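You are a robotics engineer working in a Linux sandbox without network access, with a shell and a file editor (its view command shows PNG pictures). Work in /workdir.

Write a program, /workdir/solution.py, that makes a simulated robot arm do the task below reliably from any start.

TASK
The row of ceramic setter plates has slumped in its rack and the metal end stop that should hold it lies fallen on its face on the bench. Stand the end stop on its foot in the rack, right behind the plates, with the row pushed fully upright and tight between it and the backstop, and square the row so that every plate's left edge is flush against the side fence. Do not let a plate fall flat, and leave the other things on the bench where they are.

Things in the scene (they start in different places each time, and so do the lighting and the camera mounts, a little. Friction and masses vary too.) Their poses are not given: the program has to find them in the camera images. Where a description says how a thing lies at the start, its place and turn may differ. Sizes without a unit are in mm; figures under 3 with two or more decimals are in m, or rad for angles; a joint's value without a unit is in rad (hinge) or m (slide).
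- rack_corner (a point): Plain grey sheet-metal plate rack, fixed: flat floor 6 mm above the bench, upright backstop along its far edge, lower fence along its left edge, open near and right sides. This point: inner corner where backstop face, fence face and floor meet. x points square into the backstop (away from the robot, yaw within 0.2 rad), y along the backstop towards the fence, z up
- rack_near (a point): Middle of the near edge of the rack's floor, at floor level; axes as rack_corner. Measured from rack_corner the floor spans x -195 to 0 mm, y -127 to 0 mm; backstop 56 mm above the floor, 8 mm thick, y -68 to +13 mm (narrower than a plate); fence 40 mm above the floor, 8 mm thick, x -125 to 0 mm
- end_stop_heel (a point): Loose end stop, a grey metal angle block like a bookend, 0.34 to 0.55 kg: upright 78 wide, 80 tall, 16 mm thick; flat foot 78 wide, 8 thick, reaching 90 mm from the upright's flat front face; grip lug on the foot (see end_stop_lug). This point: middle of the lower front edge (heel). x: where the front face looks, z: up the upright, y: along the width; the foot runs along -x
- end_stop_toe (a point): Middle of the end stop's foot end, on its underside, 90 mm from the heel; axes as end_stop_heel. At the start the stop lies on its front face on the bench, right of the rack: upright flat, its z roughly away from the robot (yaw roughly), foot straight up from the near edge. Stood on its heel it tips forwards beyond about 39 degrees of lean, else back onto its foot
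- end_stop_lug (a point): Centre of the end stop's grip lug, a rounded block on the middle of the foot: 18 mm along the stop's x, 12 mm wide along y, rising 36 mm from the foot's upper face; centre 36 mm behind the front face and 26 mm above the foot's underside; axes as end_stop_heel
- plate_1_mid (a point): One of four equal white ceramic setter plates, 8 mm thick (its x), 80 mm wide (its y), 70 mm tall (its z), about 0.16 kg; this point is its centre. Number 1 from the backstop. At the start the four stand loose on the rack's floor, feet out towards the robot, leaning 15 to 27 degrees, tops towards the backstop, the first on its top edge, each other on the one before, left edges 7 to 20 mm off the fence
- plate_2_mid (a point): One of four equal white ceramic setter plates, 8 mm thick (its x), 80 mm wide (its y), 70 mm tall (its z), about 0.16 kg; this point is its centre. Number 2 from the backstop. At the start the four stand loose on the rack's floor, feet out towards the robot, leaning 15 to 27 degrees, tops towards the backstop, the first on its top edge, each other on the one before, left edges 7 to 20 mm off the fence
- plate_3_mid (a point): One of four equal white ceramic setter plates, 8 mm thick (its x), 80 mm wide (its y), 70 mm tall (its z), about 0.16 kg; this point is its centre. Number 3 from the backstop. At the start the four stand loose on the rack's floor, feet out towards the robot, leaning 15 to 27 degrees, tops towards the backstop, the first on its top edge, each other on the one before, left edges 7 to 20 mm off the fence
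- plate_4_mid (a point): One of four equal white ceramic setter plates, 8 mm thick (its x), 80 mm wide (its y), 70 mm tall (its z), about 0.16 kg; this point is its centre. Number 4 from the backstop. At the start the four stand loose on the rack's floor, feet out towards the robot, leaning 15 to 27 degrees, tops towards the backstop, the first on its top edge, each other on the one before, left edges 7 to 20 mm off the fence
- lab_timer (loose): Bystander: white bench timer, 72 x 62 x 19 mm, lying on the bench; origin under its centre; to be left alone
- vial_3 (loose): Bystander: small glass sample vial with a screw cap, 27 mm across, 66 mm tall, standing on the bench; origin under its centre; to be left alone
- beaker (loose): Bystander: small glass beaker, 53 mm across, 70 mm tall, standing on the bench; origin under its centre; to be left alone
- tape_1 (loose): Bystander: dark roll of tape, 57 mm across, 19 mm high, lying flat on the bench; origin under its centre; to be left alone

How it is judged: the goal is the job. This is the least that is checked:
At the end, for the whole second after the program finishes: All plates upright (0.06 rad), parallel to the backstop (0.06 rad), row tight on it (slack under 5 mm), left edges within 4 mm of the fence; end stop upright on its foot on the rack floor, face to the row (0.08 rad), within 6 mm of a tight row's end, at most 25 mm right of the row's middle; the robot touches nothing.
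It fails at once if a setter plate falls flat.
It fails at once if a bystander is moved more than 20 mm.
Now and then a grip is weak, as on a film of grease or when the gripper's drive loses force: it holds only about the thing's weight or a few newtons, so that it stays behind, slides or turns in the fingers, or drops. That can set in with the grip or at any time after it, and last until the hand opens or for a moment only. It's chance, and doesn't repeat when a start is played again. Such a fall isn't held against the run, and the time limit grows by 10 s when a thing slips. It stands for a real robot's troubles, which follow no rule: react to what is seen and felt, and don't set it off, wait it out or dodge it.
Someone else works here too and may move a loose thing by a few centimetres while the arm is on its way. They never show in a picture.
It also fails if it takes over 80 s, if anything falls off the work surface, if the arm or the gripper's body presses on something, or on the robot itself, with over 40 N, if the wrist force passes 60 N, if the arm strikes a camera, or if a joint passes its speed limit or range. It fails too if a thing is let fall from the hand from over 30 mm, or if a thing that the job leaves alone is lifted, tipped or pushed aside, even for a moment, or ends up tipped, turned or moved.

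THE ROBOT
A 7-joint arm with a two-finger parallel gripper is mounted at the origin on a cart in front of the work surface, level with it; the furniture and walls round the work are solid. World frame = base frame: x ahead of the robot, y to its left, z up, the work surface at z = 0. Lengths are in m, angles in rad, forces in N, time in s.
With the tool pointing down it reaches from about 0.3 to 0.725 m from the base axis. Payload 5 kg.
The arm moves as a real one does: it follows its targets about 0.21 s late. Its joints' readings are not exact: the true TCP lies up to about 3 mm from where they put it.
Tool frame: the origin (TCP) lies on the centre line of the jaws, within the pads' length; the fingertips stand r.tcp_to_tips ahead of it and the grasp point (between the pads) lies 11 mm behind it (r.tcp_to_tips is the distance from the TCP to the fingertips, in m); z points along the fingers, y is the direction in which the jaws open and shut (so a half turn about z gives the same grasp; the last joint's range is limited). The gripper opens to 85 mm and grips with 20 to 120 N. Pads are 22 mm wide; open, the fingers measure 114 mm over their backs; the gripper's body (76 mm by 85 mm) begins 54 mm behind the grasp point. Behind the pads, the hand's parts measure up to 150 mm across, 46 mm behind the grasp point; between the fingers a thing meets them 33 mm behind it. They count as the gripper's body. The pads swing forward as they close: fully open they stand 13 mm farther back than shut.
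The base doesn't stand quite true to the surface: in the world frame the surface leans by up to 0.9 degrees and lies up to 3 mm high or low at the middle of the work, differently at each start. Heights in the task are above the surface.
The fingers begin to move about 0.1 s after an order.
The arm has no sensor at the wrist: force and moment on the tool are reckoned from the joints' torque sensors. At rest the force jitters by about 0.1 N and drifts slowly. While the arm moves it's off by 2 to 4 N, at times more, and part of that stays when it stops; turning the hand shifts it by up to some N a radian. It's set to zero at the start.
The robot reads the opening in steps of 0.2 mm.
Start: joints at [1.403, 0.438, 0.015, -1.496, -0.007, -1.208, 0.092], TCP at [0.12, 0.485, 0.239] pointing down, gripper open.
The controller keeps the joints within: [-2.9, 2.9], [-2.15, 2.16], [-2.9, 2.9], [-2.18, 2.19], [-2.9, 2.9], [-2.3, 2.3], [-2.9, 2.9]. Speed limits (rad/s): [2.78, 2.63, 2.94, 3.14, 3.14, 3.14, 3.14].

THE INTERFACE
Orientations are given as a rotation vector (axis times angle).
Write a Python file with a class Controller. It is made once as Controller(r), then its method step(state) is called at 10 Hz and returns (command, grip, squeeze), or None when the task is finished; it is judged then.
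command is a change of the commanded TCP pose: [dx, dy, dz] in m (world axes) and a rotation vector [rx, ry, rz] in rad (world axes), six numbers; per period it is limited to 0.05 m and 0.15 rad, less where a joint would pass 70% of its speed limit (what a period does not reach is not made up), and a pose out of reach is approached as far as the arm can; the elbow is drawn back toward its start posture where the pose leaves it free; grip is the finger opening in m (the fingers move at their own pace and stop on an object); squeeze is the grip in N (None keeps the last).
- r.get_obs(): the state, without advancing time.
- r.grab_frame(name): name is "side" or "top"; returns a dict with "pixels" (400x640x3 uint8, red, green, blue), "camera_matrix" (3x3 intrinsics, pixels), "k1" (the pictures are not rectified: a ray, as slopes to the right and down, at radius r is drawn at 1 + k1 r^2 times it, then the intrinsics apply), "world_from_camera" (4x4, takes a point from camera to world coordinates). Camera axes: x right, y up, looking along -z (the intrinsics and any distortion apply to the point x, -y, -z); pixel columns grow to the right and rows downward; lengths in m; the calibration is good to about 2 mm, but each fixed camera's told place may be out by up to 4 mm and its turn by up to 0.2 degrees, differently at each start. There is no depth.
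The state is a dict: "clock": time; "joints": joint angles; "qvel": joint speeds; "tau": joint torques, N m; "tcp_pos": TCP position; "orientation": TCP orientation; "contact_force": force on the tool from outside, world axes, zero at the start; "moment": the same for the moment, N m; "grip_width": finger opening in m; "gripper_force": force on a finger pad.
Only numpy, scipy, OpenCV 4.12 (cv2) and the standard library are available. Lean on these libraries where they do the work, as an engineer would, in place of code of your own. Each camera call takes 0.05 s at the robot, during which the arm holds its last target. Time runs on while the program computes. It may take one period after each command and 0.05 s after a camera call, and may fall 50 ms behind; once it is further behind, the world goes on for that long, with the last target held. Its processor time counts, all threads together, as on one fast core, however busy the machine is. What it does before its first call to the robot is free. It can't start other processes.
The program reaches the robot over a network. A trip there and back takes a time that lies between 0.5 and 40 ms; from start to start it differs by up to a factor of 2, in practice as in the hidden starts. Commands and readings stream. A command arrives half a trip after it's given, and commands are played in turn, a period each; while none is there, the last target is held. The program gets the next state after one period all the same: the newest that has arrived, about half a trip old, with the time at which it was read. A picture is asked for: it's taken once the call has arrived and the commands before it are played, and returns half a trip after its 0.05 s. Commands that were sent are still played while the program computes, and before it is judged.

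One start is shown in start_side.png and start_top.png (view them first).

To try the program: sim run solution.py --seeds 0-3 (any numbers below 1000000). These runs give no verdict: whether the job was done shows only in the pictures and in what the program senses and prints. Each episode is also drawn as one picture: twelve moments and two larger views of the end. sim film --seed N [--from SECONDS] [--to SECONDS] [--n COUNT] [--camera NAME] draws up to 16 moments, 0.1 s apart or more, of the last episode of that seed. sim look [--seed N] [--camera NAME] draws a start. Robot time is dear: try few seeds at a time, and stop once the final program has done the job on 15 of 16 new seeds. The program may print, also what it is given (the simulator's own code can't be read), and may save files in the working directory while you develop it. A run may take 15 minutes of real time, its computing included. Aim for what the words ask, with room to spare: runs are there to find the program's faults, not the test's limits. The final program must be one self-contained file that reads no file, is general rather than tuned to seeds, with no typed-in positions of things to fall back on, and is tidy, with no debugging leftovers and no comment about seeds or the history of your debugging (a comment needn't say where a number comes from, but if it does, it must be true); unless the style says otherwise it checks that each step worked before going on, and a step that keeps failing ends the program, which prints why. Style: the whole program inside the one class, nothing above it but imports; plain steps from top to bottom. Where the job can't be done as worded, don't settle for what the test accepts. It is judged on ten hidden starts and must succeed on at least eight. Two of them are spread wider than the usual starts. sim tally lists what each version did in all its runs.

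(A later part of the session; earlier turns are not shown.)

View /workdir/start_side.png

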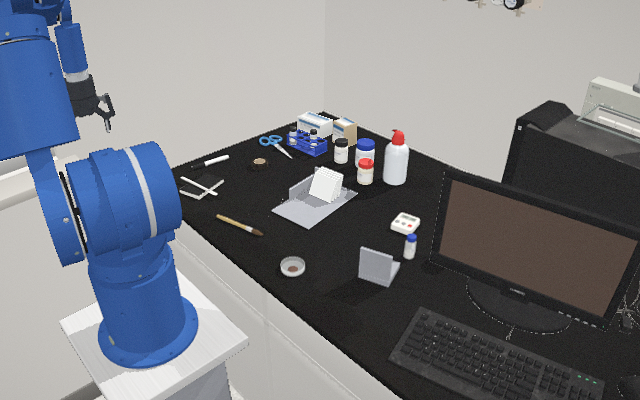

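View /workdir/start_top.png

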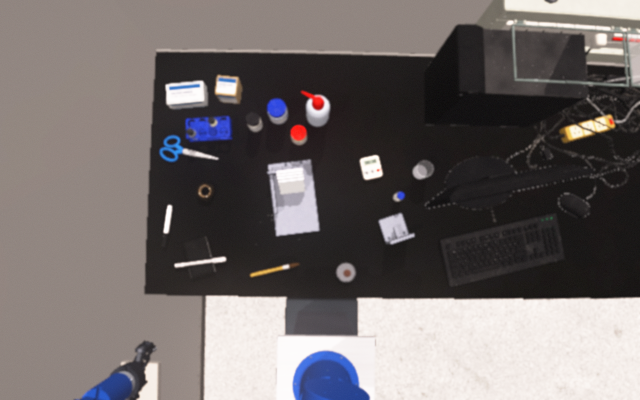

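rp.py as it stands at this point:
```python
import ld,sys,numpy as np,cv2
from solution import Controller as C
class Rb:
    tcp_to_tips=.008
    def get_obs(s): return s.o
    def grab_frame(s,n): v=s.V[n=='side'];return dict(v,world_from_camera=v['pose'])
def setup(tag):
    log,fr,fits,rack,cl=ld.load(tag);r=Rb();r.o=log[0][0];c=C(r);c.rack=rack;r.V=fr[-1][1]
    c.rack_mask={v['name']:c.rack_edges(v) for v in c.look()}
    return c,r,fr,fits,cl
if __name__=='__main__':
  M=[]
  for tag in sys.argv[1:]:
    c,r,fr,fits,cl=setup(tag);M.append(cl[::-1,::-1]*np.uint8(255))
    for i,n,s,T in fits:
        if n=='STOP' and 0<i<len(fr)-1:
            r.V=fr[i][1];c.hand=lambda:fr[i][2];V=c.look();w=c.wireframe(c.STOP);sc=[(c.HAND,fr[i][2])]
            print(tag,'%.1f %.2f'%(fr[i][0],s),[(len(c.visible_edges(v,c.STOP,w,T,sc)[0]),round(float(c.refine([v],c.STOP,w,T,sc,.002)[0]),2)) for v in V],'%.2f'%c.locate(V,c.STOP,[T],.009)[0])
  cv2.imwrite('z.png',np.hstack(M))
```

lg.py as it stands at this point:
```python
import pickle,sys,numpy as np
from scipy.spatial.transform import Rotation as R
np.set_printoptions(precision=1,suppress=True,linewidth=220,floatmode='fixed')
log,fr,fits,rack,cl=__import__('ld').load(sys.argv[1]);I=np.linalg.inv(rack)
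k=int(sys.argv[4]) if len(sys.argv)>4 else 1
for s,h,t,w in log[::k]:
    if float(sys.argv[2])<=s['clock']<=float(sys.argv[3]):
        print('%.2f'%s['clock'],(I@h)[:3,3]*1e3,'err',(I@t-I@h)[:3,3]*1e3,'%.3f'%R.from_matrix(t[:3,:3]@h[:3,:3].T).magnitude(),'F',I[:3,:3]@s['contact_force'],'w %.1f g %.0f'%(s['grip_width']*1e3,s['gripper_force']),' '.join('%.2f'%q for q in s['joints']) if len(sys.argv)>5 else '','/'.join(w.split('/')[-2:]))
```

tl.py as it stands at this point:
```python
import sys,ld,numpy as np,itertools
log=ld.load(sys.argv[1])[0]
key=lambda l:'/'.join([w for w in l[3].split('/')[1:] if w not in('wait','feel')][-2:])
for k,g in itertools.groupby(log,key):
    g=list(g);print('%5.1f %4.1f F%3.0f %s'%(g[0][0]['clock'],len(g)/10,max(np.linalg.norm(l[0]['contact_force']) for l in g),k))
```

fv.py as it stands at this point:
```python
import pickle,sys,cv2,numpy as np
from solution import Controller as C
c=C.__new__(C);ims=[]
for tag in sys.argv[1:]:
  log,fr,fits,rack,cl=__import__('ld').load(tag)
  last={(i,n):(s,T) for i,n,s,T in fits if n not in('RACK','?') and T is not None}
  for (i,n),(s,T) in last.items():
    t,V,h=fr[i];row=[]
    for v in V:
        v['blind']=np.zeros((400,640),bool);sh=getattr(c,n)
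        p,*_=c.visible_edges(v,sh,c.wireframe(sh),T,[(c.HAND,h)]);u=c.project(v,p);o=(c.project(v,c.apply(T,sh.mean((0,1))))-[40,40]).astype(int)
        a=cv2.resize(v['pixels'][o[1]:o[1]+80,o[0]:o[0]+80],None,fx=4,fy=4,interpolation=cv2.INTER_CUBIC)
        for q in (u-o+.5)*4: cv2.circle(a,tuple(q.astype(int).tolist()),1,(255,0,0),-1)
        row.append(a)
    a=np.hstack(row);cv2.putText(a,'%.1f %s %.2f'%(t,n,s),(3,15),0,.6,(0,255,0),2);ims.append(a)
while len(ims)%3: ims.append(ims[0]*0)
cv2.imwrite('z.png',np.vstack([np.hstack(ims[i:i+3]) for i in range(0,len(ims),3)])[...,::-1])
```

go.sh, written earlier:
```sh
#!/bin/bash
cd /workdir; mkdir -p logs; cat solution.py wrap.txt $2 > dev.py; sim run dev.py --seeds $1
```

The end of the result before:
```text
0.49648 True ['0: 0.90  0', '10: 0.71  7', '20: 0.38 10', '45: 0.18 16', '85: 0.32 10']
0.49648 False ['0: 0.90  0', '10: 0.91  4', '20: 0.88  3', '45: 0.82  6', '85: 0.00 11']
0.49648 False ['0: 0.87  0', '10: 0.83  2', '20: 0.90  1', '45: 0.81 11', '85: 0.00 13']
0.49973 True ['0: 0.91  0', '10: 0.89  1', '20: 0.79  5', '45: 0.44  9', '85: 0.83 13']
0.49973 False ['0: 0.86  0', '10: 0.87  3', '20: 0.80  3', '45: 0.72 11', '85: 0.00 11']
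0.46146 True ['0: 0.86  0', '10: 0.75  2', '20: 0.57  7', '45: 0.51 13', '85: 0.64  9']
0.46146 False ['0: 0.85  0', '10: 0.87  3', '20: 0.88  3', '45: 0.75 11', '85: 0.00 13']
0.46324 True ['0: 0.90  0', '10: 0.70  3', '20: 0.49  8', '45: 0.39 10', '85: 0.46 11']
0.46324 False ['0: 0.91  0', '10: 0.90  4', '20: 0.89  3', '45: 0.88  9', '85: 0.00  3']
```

```bash
cd /workdir; python3 - <<'E'
import rp,numpy as np,cv2,itertools
for tag in '0.49648 0.46324'.split():
    c,r,fr,fits,cl=rp.setup(tag)
    for i,n,s,T in fits:
        if n=='STOP' and T[2,3]>.02 and not c.is_lying(T):
            h=fr[i][2];c.hand=lambda:h;out=[];piv=h@c.pose(z=.012)
            for a in (0,10,20,30,45,60,85):
                X=piv@c.pose(pitch=np.radians(a))@np.linalg.inv(piv)@T
                v=dict(fr[-1][1][1]);im=v['pixels'].copy()
                for sh,P,col in((c.STOP,X,125),(c.HAND*[.8,.7,1],h,55)):
                    for b in sh: cv2.fillConvexPoly(im,cv2.convexHull((16*c.project(v,c.apply(P,list(itertools.product(*b.T))))).astype('i4')),(col,)*3,8,4)
                v['pixels']=im;r.V=[fr[i][1][0],v]
                sh,S=c.locate(c.look(),c.STOP,[T],.009,slack=1.5);out.append('%d: %.2f %2.0f'%(a,sh,1e3*np.linalg.norm((c.footprint(S)-c.footprint(T))[:3,3])))
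            print(tag,out)
E
cat > flt.sh <<'E'
grep -v -e 'drawn, picture' -e '^  printed' -e 'logs/' | cut -c1-175
E
./go.sh 15 | sh flt.sh;./go.sh 49 | sh flt.sh
```

```text
0.49648 ['0: 0.79  3', '10: 0.79  3', '20: 0.61 12', '30: 0.30 11', '45: 0.00  7', '60: 0.54 19', '85: 0.50  8']
0.49648 ['0: 0.81  2', '10: 0.72  3', '20: 0.56 11', '30: 0.26  9', '45: 0.00  9', '60: 0.60 19', '85: 0.73  9']
0.46324 ['0: 0.82  2', '10: 0.83  4', '20: 0.57 13', '30: 0.30 13', '45: 0.40 13', '60: 0.58 17', '85: 0.74  9']
seed 15: ran (40.88 s, 0.57 s of it while the program computed)
  peaks (forces smoothed over 0.04 s; joint_speed as a share of its limit): {'wrist_N': 18.58, 'joint_speed': 0.48}
      0.1   see STOP 0.82 [ 568.5 -152.2   -3.6] yaw 0.90 lying rack [ -62.2 -361.2   -9.6] 1.085
      0.1   see FLAT_PLATE 0.86 [582.8 155.5   5.9] yaw -0.18  rack [-104.6  -56.1   -0.1] 0.008
      5.8 feel [ 1.  -0.2  0. ] after 12.8 tip [-124.2    4.    28. ] F [-0.9 -0.4 -0.1  3.1  8.4 12. ]
      5.8 shift x 0.8
     12.3 feel [ 0  0 -1] after 10.7 tip [-40.3 -50.    3.1] F [ 2.5  2.5  2.4  9.  13.5 17.7]
     12.3 shift z -2.7
    14.4 s, raise_flat_plate: the hand met something on its way.
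     17.9   see FLAT_PLATE 0.84 [583.5 155.2   3.2] yaw -0.18  rack [-104.6  -56.3   -0.1] 0.008
     24.4 feel [ 0  0 -1] after 8.0 tip [-40.3 -50.    5.9] F [-1.4 -1.4 -1.2  3.1  7.8 12.2]
     24.4 shift z 0.0
    26.5 s, raise_flat_plate: the hand met something on its way.
     29.9   see FLAT_PLATE 0.84 [583.5 155.3   3.2] yaw -0.18  rack [-104.6  -56.2   -0.1] 0.008
     35.9 feel [ 0  0 -1] after 7.8 tip [-40.3 -50.    6. ] F [ 0.   0.1  0.5  2.1  7.  11.4]
     35.9 shift z 0.2
    38.1 s, raise_flat_plate: the hand met something on its way.
    Giving up: the hand met something on its way.
    maxF 22 at 14.3 raise_flat_plate/rake_plate_clear/move/guard
    0.45672 q4 -1.85..-1.21 q6 -1.21..-0.46 q7 0.09..0.79
1 run
seed 49: ran (74.39 s, 0.62 s of it while the program computed)
  peaks (forces smoothed over 0.04 s; joint_speed as a share of its limit): {'wrist_N': 27.15, 'joint_speed': 0.62}; upsets: ['end_stop was moved 26 mm at 30.2 s']
      0.1   see STOP 0.92 [ 392.  -172.    -3.2] yaw -0.41 lying rack [-234.7 -426.9   -9.2] -0.457
      0.1   see FLAT_PLATE 0.69 [504.  202.2   6.1] yaw 0.04  rack [-105.2  -58.5    0.1] -0.009
      5.1 feel [1. 0. 0.] after 9.3 tip [-127.7    4.    28. ] F [-1.4 -0.6  0.   2.4  6.3 10.8]
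      5.1 shift x -2.7
     10.4 feel [ 0  0 -1] after 6.3 tip [-40.3 -50.    7.6] F [ 0.4  0.3  0.8  4.9 10.8 15.8]
     10.4 shift z 1.7
     14.2   see FLAT_PLATE 0.85 [437.6 172.8   7.7] yaw 0.06  rack [-170.3  -84.6    0. ] 0.017
     21.3 feel [ 0  0 -1] after 12.9 tip [-162.4  -76.5   -0.9] F [ 0.  -0.   0.7  5.1 14.1 23.1]
     27.5 feel [ 0  0 -1] after 3.3 tip [-32.4 -58.   32.7] F [-1.  -0.6  0.5  0.4  8.  12.1]
     29.1   see FLAT_PLATE 0.46 [472.4 200.8   7.7] yaw 0.44  rack [-134.1  -58.3    0. ] 0.389
     30.6   see STOP 0.91 [ 396.5 -147.1   -1.5] yaw -0.42 lying rack [-226.4 -402.2   -9.2] -0.470
     31.1   see STOP 0.94 [ 396.5 -147.    -1.5] yaw -0.43 lying rack [-226.4 -402.1   -9.2] -0.474
     33.8   see STOP 0.93 [ 393.6 -151.3   25.3] yaw -0.44 lying rack [-229.5 -406.3   17.6] -0.485
     38.8 feel [ 0  0 -1] after 3.6 tip [ -88.  -206.    43.5] F [-0.1  0.1  0.5 -0.3  7.4 12.9]
     41.5   see STOP 0.79 [529.8  73.8  -1.5] yaw 1.39  rack [ -82.8 -187.9   -9.2] 1.338
     44.5   see STOP 0.64 [530.5  68.   32.4] yaw 1.38  rack [ -82.5 -193.7   24.7] 1.330
     49.9 feel [ 0  0 -1] after 10.1 tip [-111.1  -52.    21.4] F [ 1.4  1.8  1.8  5.3  8.7 12.7]
     53.7 feel [-0.  1.  0.] after 16.1 tip [-72.1 -35.9  23.4] F [-0.7  0.3  0.6  4.6  7.1  9.4]
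     53.7 shift y 3.1
     56.0 feel [1. 0. 0.] after 12.1 tip [-60.  -41.5  23.4] F [-0.9  3.7  7.4 11.9 16.  19.7]
     61.6 feel [-0.  1.  0.] after 7.3 tip [-25.  -77.7  26. ] F [ 0.7  1.   6.2  9.3 14.  17.7]
     64.6 feel [-0.  1.  0.] after 7.3 tip [ -7.  -77.7  26. ] F [ 0.2 -1.2  5.3  8.9 13.  16.4]
     70.4 feel [1. 0. 0.] after 5.1 tip [-47.9 -40.   27. ] F [ 1.7  2.4  2.4  4.9  8.2 10.5]
     73.0   see STOP 0.80 [575.6 227.7   7.7] yaw 0.04  rack [-29.8 -39.4  -0. ] -0.003
     73.0   see TIGHT_ROW 0.85 [608.  271.9   7.7] yaw 0.03  rack [ 4.7  3.1 -0. ] -0.016
    Done: the row is upright, tight and square, with the end stop behind it.
    maxF 33 at 32.9 install_stop/stand_stop_up/grip_stop/grasp/set_jaws/wait
    0.46381 q4 -1.93..-0.85 q6 -1.83..-0.18 q7 -2.28..0.63
1 run
```

```bash
cd /workdir; python3 lg.py 0.45672 7 14.8; python3 lg.py 0.46381 10 13 2; python3 tl.py 0.46381; python3 fv.py 0.45672 0.46381
```

View /workdir/z.png

```text
7.04 [-133.8  -25.2   61.3] err [ 22.5 -22.1   2.1] 0.007 F [ 0.7 -1.3  2.1] w 5.9 g 0  rake_plate_clear/move
7.14 [-128.4  -34.3   60.2] err [ 19.5 -15.7   3.4] 0.007 F [-0.4 -3.3  2.0] w 5.9 g 0  rake_plate_clear/move
7.24 [-121.3  -42.0   60.7] err [15.5 -8.0  0.3] 0.007 F [ 1.1 -1.6  1.3] w 5.9 g 0  rake_plate_clear/move
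7.34 [-113.6  -47.2   62.7] err [16.3 -2.8 -9.1] 0.005 F [-1.3 -1.0  1.4] w 5.9 g 0  rake_plate_clear/move
7.44 [-108.7  -49.6   63.9] err [ 22.8  -0.4 -20.2] 0.005 F [-0.6 -1.7  1.6] w 18.1 g 0  rake_plate_clear/move
7.54 [-102.8  -48.4   64.9] err [ 28.4  -1.6 -31.2] 0.008 F [ 0.1 -2.1  3.8] w 33.0 g 0  rake_plate_clear/move
7.64 [-95.0 -47.2  59.3] err [ 29.1  -2.8 -33.0] 0.009 F [-0.8 -1.0  2.4] w 36.0 g 0  rake_plate_clear/move
7.74 [-86.4 -48.4  47.1] err [ 23.5  -1.6 -23.5] 0.002 F [-0.3 -1.6  1.6] w 36.0 g 0  rake_plate_clear/move
7.84 [-77.8 -50.5  34.5] err [ 15.8   0.5 -11.0] 0.006 F [ 0.2 -2.7  2.1] w 36.0 g 0  rake_plate_clear/move
7.94 [-70.4 -51.6  26.5] err [10.9  1.6 -3.6] 0.007 F [-0.4 -2.6  0.2] w 36.0 g 0  rake_plate_clear/move
8.04 [-66.0 -51.6  23.9] err [10.1  1.6 -1.8] 0.005 F [-0.5 -2.0  1.6] w 36.0 g 0  rake_plate_clear/move
8.14 [-62.6 -50.3  24.6] err [10.7  0.3 -3.4] 0.001 F [ 0.2 -2.2  2.1] w 36.0 g 0  rake_plate_clear/move
8.24 [-58.4 -48.4  25.4] err [10.1 -1.6 -5.0] 0.006 F [-0.4 -1.0  2.8] w 36.0 g 0  rake_plate_clear/move
8.34 [-53.7 -47.1  24.7] err [ 7.9 -2.9 -4.9] 0.010 F [ 0.4 -2.3  1.2] w 36.0 g 0  rake_plate_clear/move
8.44 [-50.7 -47.9  22.8] err [ 5.8 -2.1 -3.2] 0.007 F [-0.3 -3.0  1.2] w 36.0 g 0  rake_plate_clear/move
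8.54 [-48.0 -48.9  21.3] err [ 1.7 -1.1 -3.7] 0.004 F [-3.8 -1.3 11.1] w 36.0 g 3  rake_plate_clear/move
8.64 [-45.7 -49.1  20.9] err [-3.3 -0.9 -7.3] 0.004 F [-8.5 -2.1 17.5] w 36.0 g 6  rake_plate_clear/move
8.74 [-44.9 -49.1  20.4] err [-5.5 -0.9 -8.7] 0.004 F [-5.2 -0.6 11.0] w 36.0 g 4  rake_plate_clear/move
8.84 [-45.4 -49.5  19.0] err [-5.0 -0.5 -7.3] 0.002 F [-3.6 -0.2  7.9] w 36.0 g 2  feel/wait
8.94 [-45.6 -49.6  17.1] err [-4.8 -0.4 -5.5] 0.002 F [-3.8 -1.4  8.4] w 36.0 g 3  feel/wait
9.04 [-46.7 -50.2  14.9] err [-3.7  0.2 -3.6] 0.002 F [-0.4 -1.9  3.0] w 36.0 g 0  feel/feel
9.14 [-48.0 -50.7  13.1] err [-2.4  0.7 -2.3] 0.003 F [ 0.5 -2.4  1.5] w 36.0 g 0  feel/feel
9.24 [-49.1 -50.3  12.4] err [-1.3  0.3 -1.9] 0.001 F [ 0.6 -2.2  2.5] w 36.0 g 0  feel/feel
9.34 [-49.8 -49.1  12.0] err [-0.6 -0.9 -2.0] 0.001 F [-0.3 -1.9  1.1] w 36.0 g 0  feel/feel
9.44 [-50.2 -48.5  11.8] err [-0.2 -1.5 -2.2] 0.002 F [-0.2 -1.9  2.0] w 36.0 g 0  feel/feel
9.54 [-50.4 -48.5  11.1] err [ 0.1 -1.5 -1.8] 0.002 F [ 0.7 -1.5  2.1] w 36.0 g 0  feel/feel
9.64 [-50.7 -48.8  10.2] err [ 0.3 -1.2 -1.3] 0.001 F [-0.3 -1.5  1.2] w 36.0 g 0  feel/feel
9.74 [-50.8 -48.9   9.7] err [ 0.4 -1.1 -1.2] 0.001 F [-1.0 -1.7  1.2] w 36.0 g 0  feel/feel
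9.84 [-50.7 -48.9   9.5] err [ 0.3 -1.1 -1.4] 0.001 F [-1.3 -1.7  1.2] w 36.0 g 0  feel/feel
9.94 [-50.6 -48.9   9.3] err [ 0.2 -1.1 -1.6] 0.001 F [-0.7 -1.7  1.1] w 36.0 g 0  feel/feel
10.04 [-50.6 -49.0   8.9] err [ 0.2 -1.0 -1.7] 0.001 F [-0.9 -1.6  2.4] w 36.0 g 0  feel/feel
10.14 [-50.6 -49.1   8.5] err [ 0.2 -0.9 -1.7] 0.001 F [-1.2 -0.6  2.8] w 36.0 g 0  feel/feel
10.24 [-50.6 -49.1   8.1] err [ 0.2 -0.9 -1.7] 0.001 F [-0.4 -0.3  3.1] w 36.0 g 0  feel/feel
10.34 [-50.6 -49.2   7.8] err [ 0.2 -0.8 -1.7] 0.001 F [-0.4 -0.8  2.2] w 36.0 g 0  feel/feel
10.44 [-50.5 -49.2   7.4] err [ 0.2 -0.8 -1.8] 0.002 F [-0.4 -0.7  1.5] w 36.0 g 0  feel/feel
10.54 [-50.5 -49.2   7.1] err [ 0.1 -0.8 -1.8] 0.002 F [-0.5 -0.7  1.8] w 36.0 g 0  feel/feel
10.64 [-50.5 -49.3   6.7] err [ 0.1 -0.7 -1.8] 0.002 F [ 0.2 -1.4  1.6] w 36.0 g 0  feel/feel
10.74 [-50.5 -49.3   6.3] err [ 0.1 -0.7 -1.9] 0.002 F [ 0.1 -1.6  1.3] w 36.0 g 0  feel/feel
10.84 [-50.5 -49.4   5.9] err [ 0.1 -0.6 -1.9] 0.002 F [-0.7 -1.3  1.3] w 36.0 g 0  feel/feel
10.94 [-50.5 -49.4   5.6] err [ 0.1 -0.6 -1.9] 0.002 F [-0.9 -1.5  1.8] w 36.0 g 0  feel/feel
11.04 [-50.5 -49.4   5.2] err [ 0.1 -0.6 -1.9] 0.002 F [-1.6 -1.9  1.9] w 36.0 g 0  feel/feel
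11.14 [-50.4 -49.4   4.8] err [ 0.1 -0.6 -2.0] 0.002 F [-0.8 -2.4  2.1] w 36.0 g 0  feel/feel
11.24 [-50.4 -49.5   4.4] err [ 0.0 -0.5 -2.0] 0.002 F [-0.2 -2.9  2.4] w 36.0 g 0  feel/feel
11.34 [-50.4 -49.5   4.1] err [ 0.0 -0.5 -2.0] 0.002 F [ 0.0 -3.4  2.6] w 36.0 g 0  feel/feel
11.44 [-50.3 -49.8   3.7] err [-0.1 -0.2 -2.0] 0.002 F [ 0.0 -2.7  1.7] w 36.0 g 0  feel/feel
11.54 [-50.0 -50.3   3.3] err [-0.4  0.3 -2.1] 0.002 F [-1.2 -2.0  4.3] w 36.0 g 1  feel/feel
11.64 [-49.8 -50.5   3.0] err [-0.6  0.5 -2.2] 0.002 F [-1.4 -2.1  5.7] w 36.0 g 1  feel/feel
11.74 [-49.8 -50.5   2.7] err [-0.6  0.5 -2.2] 0.003 F [-1.1 -2.3  5.2] w 36.0 g 1  feel/feel
11.84 [-49.7 -50.5   2.3] err [-0.7  0.5 -2.2] 0.003 F [-0.7 -2.0  5.0] w 36.0 g 1  feel/feel
11.94 [-49.7 -50.5   1.9] err [-0.7  0.5 -2.2] 0.003 F [-1.1 -2.5  5.0] w 36.0 g 1  feel/feel
12.04 [-49.7 -50.5   1.4] err [-0.7  0.5 -2.2] 0.003 F [-1.6 -1.8  4.9] w 36.0 g 1  feel/feel
12.14 [-49.7 -50.6   1.1] err [-0.7  0.6 -2.2] 0.003 F [-2.6 -2.0 11.5] w 36.0 g 4  feel/feel
12.24 [-49.6 -50.5   0.9] err [-0.7  0.5 -0.0] 0.003 F [-4.4 -2.4 16.0] w 36.0 g 6  feel/feel
12.34 [-49.6 -50.5   0.8] err [-0.8  0.5  7.1] 0.003 F [-5.9 -2.2 20.2] w 36.0 g 8  rake_plate_clear/draw_off
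12.44 [-49.6 -50.5   0.8] err [-0.8  0.5  8.1] 0.003 F [-6.0 -1.8 20.1] w 36.0 g 8  rake_plate_clear/draw_off
12.54 [-49.6 -50.4   0.7] err [-0.7  0.4  9.2] 0.003 F [-4.6 -4.3 20.0] w 36.0 g 9  rake_plate_clear/draw_off
12.64 [-49.8 -50.5   1.1] err [-0.6  0.5  9.8] 0.002 F [ 2.0 -3.7  7.5] w 36.0 g 2  rake_plate_clear/draw_off
12.74 [-50.9 -50.8   2.2] err [0.5 0.8 1.7] 0.002 F [ 0.6 -1.9  1.7] w 36.0 g 0  rake_plate_clear/draw_off
12.84 [-51.3 -50.3   5.0] err [ 0.9  0.3 -1.1] 0.003 F [ 0.2 -2.8  1.4] w 36.0 g 0  rake_plate_clear/wait
12.94 [-50.7 -49.8   6.7] err [ 0.3 -0.2 -2.8] 0.002 F [ 0.2 -1.5  2.8] w 36.0 g 0  rake_plate_clear/wait
13.04 [-50.6 -49.9   6.7] err [ 0.2 -0.1 -2.8] 0.002 F [ 0.1 -0.9  2.6] w 36.0 g 0  rake_plate_clear/settle
13.14 [-50.5 -50.0   6.7] err [ 0.1 -0.0 -2.8] 0.002 F [ 0.4 -1.0  2.8] w 36.0 g 0  rake_plate_clear/settle
13.24 [-50.5 -49.9   6.7] err [ 0.1 -0.1 -2.8] 0.001 F [ 0.5 -1.1  2.7] w 36.0 g 0  rake_plate_clear/settle
13.34 [-50.5 -49.9   6.7] err [ 0.2 -0.1 -2.8] 0.001 F [ 0.5 -1.3  2.7] w 36.0 g 0  rake_plate_clear/settle
13.44 [-49.8 -49.3   7.0] err [-0.6 -0.7 -3.0] 0.003 F [ 0.4 -0.5  3.0] w 36.0 g 0  rake_plate_clear/settle
13.54 [-49.9 -49.4   6.2] err [-0.4 -0.6 -2.3] 0.003 F [0.1 0.1 2.3] w 36.0 g 0  rake_plate_clear/settle
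13.64 [-50.3 -49.6   5.1] err [-0.1 -0.4 -1.2] 0.002 F [-0.7 -1.5  2.3] w 36.0 g 0  rake_plate_clear/settle
13.74 [-50.4 -49.8   4.5] err [-0.3 -0.4 -0.6] 0.001 F [-0.8 -2.4  1.5] w 36.0 g 0  rake_plate_clear/move
13.84 [-50.3 -49.9   4.5] err [-1.4 -0.7 -0.6] 0.001 F [-0.8 -2.6  1.3] w 36.0 g 0  rake_plate_clear/move
13.94 [-50.1 -49.7   4.6] err [-3.2 -1.6 -0.6] 0.002 F [-1.1 -2.2  0.9] w 36.0 g 0  rake_plate_clear/move
14.04 [-50.4 -49.9   4.2] err [-5.1 -2.4 -0.3] 0.002 F [-0.3 -1.7  1.1] w 36.0 g 0  rake_plate_clear/move
14.14 [-52.1 -51.0   2.8] err [-6.2 -2.5  1.1] 0.002 F [-0.5 -2.0  0.3] w 36.0 g 0  rake_plate_clear/move
14.24 [-54.2 -52.3   1.1] err [-7.4 -2.7  2.9] 0.004 F [ 2.6 -0.8  6.0] w 36.0 g 2  rake_plate_clear/move
14.34 [-54.5 -51.9   0.7] err [ 5.8 -1.8  5.2] 0.000 F [13.8 -6.4 15.9] w 36.0 g 7  move/guard
14.44 [-56.7 -52.6   0.9] err [ 8.0 -1.1  5.0] 0.001 F [ 9.6  1.4 11.3] w 36.0 g 5  back_out/wait
14.54 [-57.1 -52.8   1.2] err [ 8.3 -0.9  4.8] 0.005 F [1.7 0.5 5.5] w 36.0 g 2  back_out/wait
14.64 [-54.6 -54.1   2.9] err [5.9 0.3 3.0] 0.005 F [-0.9 -2.4  1.1] w 36.0 g 0  back_out/wait
14.74 [-50.0 -54.6   5.8] err [0.0 0.9 4.2] 0.004 F [ 0.1 -2.5  1.7] w 36.0 g 0  back_out/move
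10.17 [-50.1 -53.1   1.4] err [-0.3 -0.0 -2.0] 0.002 F [1.0 2.0 4.4] w 36.0 g 2  feel/feel
10.37 [-50.0 -53.1   0.9] err [-0.4 -0.1  7.2] 0.002 F [-3.8  2.6 15.4] w 36.0 g 7  rake_plate_clear/draw_off
10.57 [-50.0 -53.1   1.0] err [-0.4 -0.1  9.1] 0.002 F [-3.7  2.6 15.5] w 36.0 g 7  rake_plate_clear/draw_off
10.77 [-51.3 -53.7   3.1] err [0.9 0.5 1.0] 0.003 F [ 0.7  1.6 -0.2] w 36.0 g 0  rake_plate_clear/wait
10.97 [-50.7 -53.3   4.8] err [ 0.4  0.1 -0.7] 0.001 F [ 1.4  0.3 -0.5] w 36.0 g 0  rake_plate_clear/settle
11.17 [-50.7 -53.3   4.9] err [-1.0 -0.4 -0.8] 0.001 F [ 1.1  0.5 -0.5] w 36.0 g 0  rake_plate_clear/move
11.37 [-50.8 -53.3   4.8] err [-4.7 -1.9 -0.7] 0.001 F [ 1.4  0.7 -0.2] w 36.0 g 0  rake_plate_clear/move
11.57 [-54.6 -54.5   3.0] err [-6.9 -3.2  1.2] 0.004 F [ 1.6  0.9 -0.5] w 36.0 g 0  rake_plate_clear/move
11.77 [-58.7 -56.0   4.3] err [-10.8  -5.0  -0.1] 0.001 F [1.7 1.4 0.0] w 36.0 g 0  rake_plate_clear/move
11.97 [-65.3 -59.0   4.8] err [-13.4  -5.8  -0.5] 0.001 F [ 2.9  1.0 -0.7] w 36.0 g 0  rake_plate_clear/move
12.17 [-73.8 -62.5   4.8] err [-14.8  -6.4  -0.4] 0.001 F [1.8 1.6 0.5] w 36.0 g 0  rake_plate_clear/move
12.37 [-83.3 -66.4   4.8] err [-15.2  -6.6  -0.4] 0.001 F [ 2.7  1.0 -0.4] w 36.0 g 0  rake_plate_clear/move
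12.57 [-93.1 -70.5   4.9] err [-14.6  -6.3  -0.5] 0.001 F [ 1.5  0.7 -1.7] w 36.0 g 0  rake_plate_clear/move
12.77 [-102.7  -74.4    5.0] err [-13.0  -5.7  -0.5] 0.001 F [ 0.9  0.3 -0.9] w 36.0 g 0  rake_plate_clear/move
12.97 [-111.2  -77.9    5.1] err [-10.5  -4.6  -0.5] 0.001 F [ 1.3  0.8 -2.4] w 36.0 g 0  rake_plate_clear/move
  0.1  2.2 F  3 move
  3.4  1.7 F  8 touch
  5.1  0.3 F 14 draw_off
  5.4  0.5 F  2 move
  5.9  2.2 F  7 rake_plate_clear/move
  8.1  2.3 F 11 rake_plate_clear/touch
 10.4  0.4 F 16 rake_plate_clear/draw_off
 10.8  0.2 F  2 rake_plate_clear
 11.0  0.1 F  1 rake_plate_clear/settle
 11.1  2.9 F  3 rake_plate_clear/move
 14.0  0.2 F  2 rake_plate_clear
 14.2  3.2 F  3 grip_flat_plate/move
 17.5  0.1 F  2 grip_flat_plate/settle
 17.6  0.7 F  3 grip_flat_plate/move
 18.3  0.5 F  2 grip_flat_plate/settle
 18.8  2.5 F 15 grip_flat_plate/touch
 21.3  0.5 F 24 grip_flat_plate/draw_off
 21.8  0.2 F  2 grip_flat_plate
 22.0  0.8 F  2 grip_flat_plate/settle
 22.8  0.1 F  2 grip_flat_plate/grasp
 22.9  0.3 F  9 grasp/set_jaws
 23.2  0.3 F  9 lift/move
 23.5  2.2 F  4 lean_plate_on_row/move
 25.7  0.4 F  4 lean_plate_on_row/settle
 26.1  0.5 F  4 lean_plate_on_row/move
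 26.6  0.9 F  6 lean_plate_on_row/touch
 27.5  0.3 F 10 lean_plate_on_row/set_jaws
 27.8  1.3 F  3 lean_plate_on_row/move
 29.1  1.9 F  3 hover_over_stop/move
 31.3  1.0 F  3 grip_stop/move
 32.3  0.2 F  2 grip_stop/settle
 32.5  0.1 F  3 grip_stop/grasp
 32.6  0.4 F 33 grasp/set_jaws
 33.0  0.4 F 14 lift/move
 33.4  0.4 F  5 carry/check_hold
 33.8  2.0 F  6 carry/move
 35.9  1.8 F  7 stand_stop_up/move
 37.7  1.1 F  7 stand_stop_up/touch
 38.8  0.4 F  8 stand_stop_up/set_jaws
 39.2  1.2 F  3 stand_stop_up/move
 40.4  1.4 F  3 hover_over_stop/move
 42.0  1.0 F  2 grip_stop/move
 43.0  0.2 F  2 grip_stop/settle
 43.2  0.1 F  3 grip_stop/grasp
 43.3  0.4 F  9 grasp/set_jaws
 43.7  0.4 F  7 lift/move
 44.1  0.4 F  6 carry/check_hold
 44.5  1.5 F  6 carry/move
 46.1  1.1 F  7 set_stop_in_rack/move
 47.2  2.7 F  7 set_stop_in_rack/touch
 49.9  0.3 F  8 set_stop_in_rack/draw_off
 50.2  1.3 F  6 push_row_upright/move
 51.5  2.2 F  8 push_row_upright/touch
 53.7  0.4 F 13 push_row_upright/draw_off
 54.1  0.1 F  6 push_row_upright
 54.2  1.8 F 19 push_row_upright/touch
 56.0  0.1 F 21 push_row_upright/move
 56.1  0.4 F 20 push_row_upright/set_jaws
 56.5  0.5 F  2 push_row_upright/move
 57.0  3.3 F  3 square_row/move
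 60.3  1.3 F 17 square_row/touch
 61.6  1.7 F 21 square_row/move
 63.3  1.3 F 13 square_row/touch
 64.6  1.2 F 17 square_row/move
 65.8  2.7 F  3 tighten_row/move
 68.5  1.9 F 10 tighten_row/touch
 70.4  1.0 F 13 tighten_row/move
 71.4  1.6 F  3 park/move
 73.0  0.1 F  1
```

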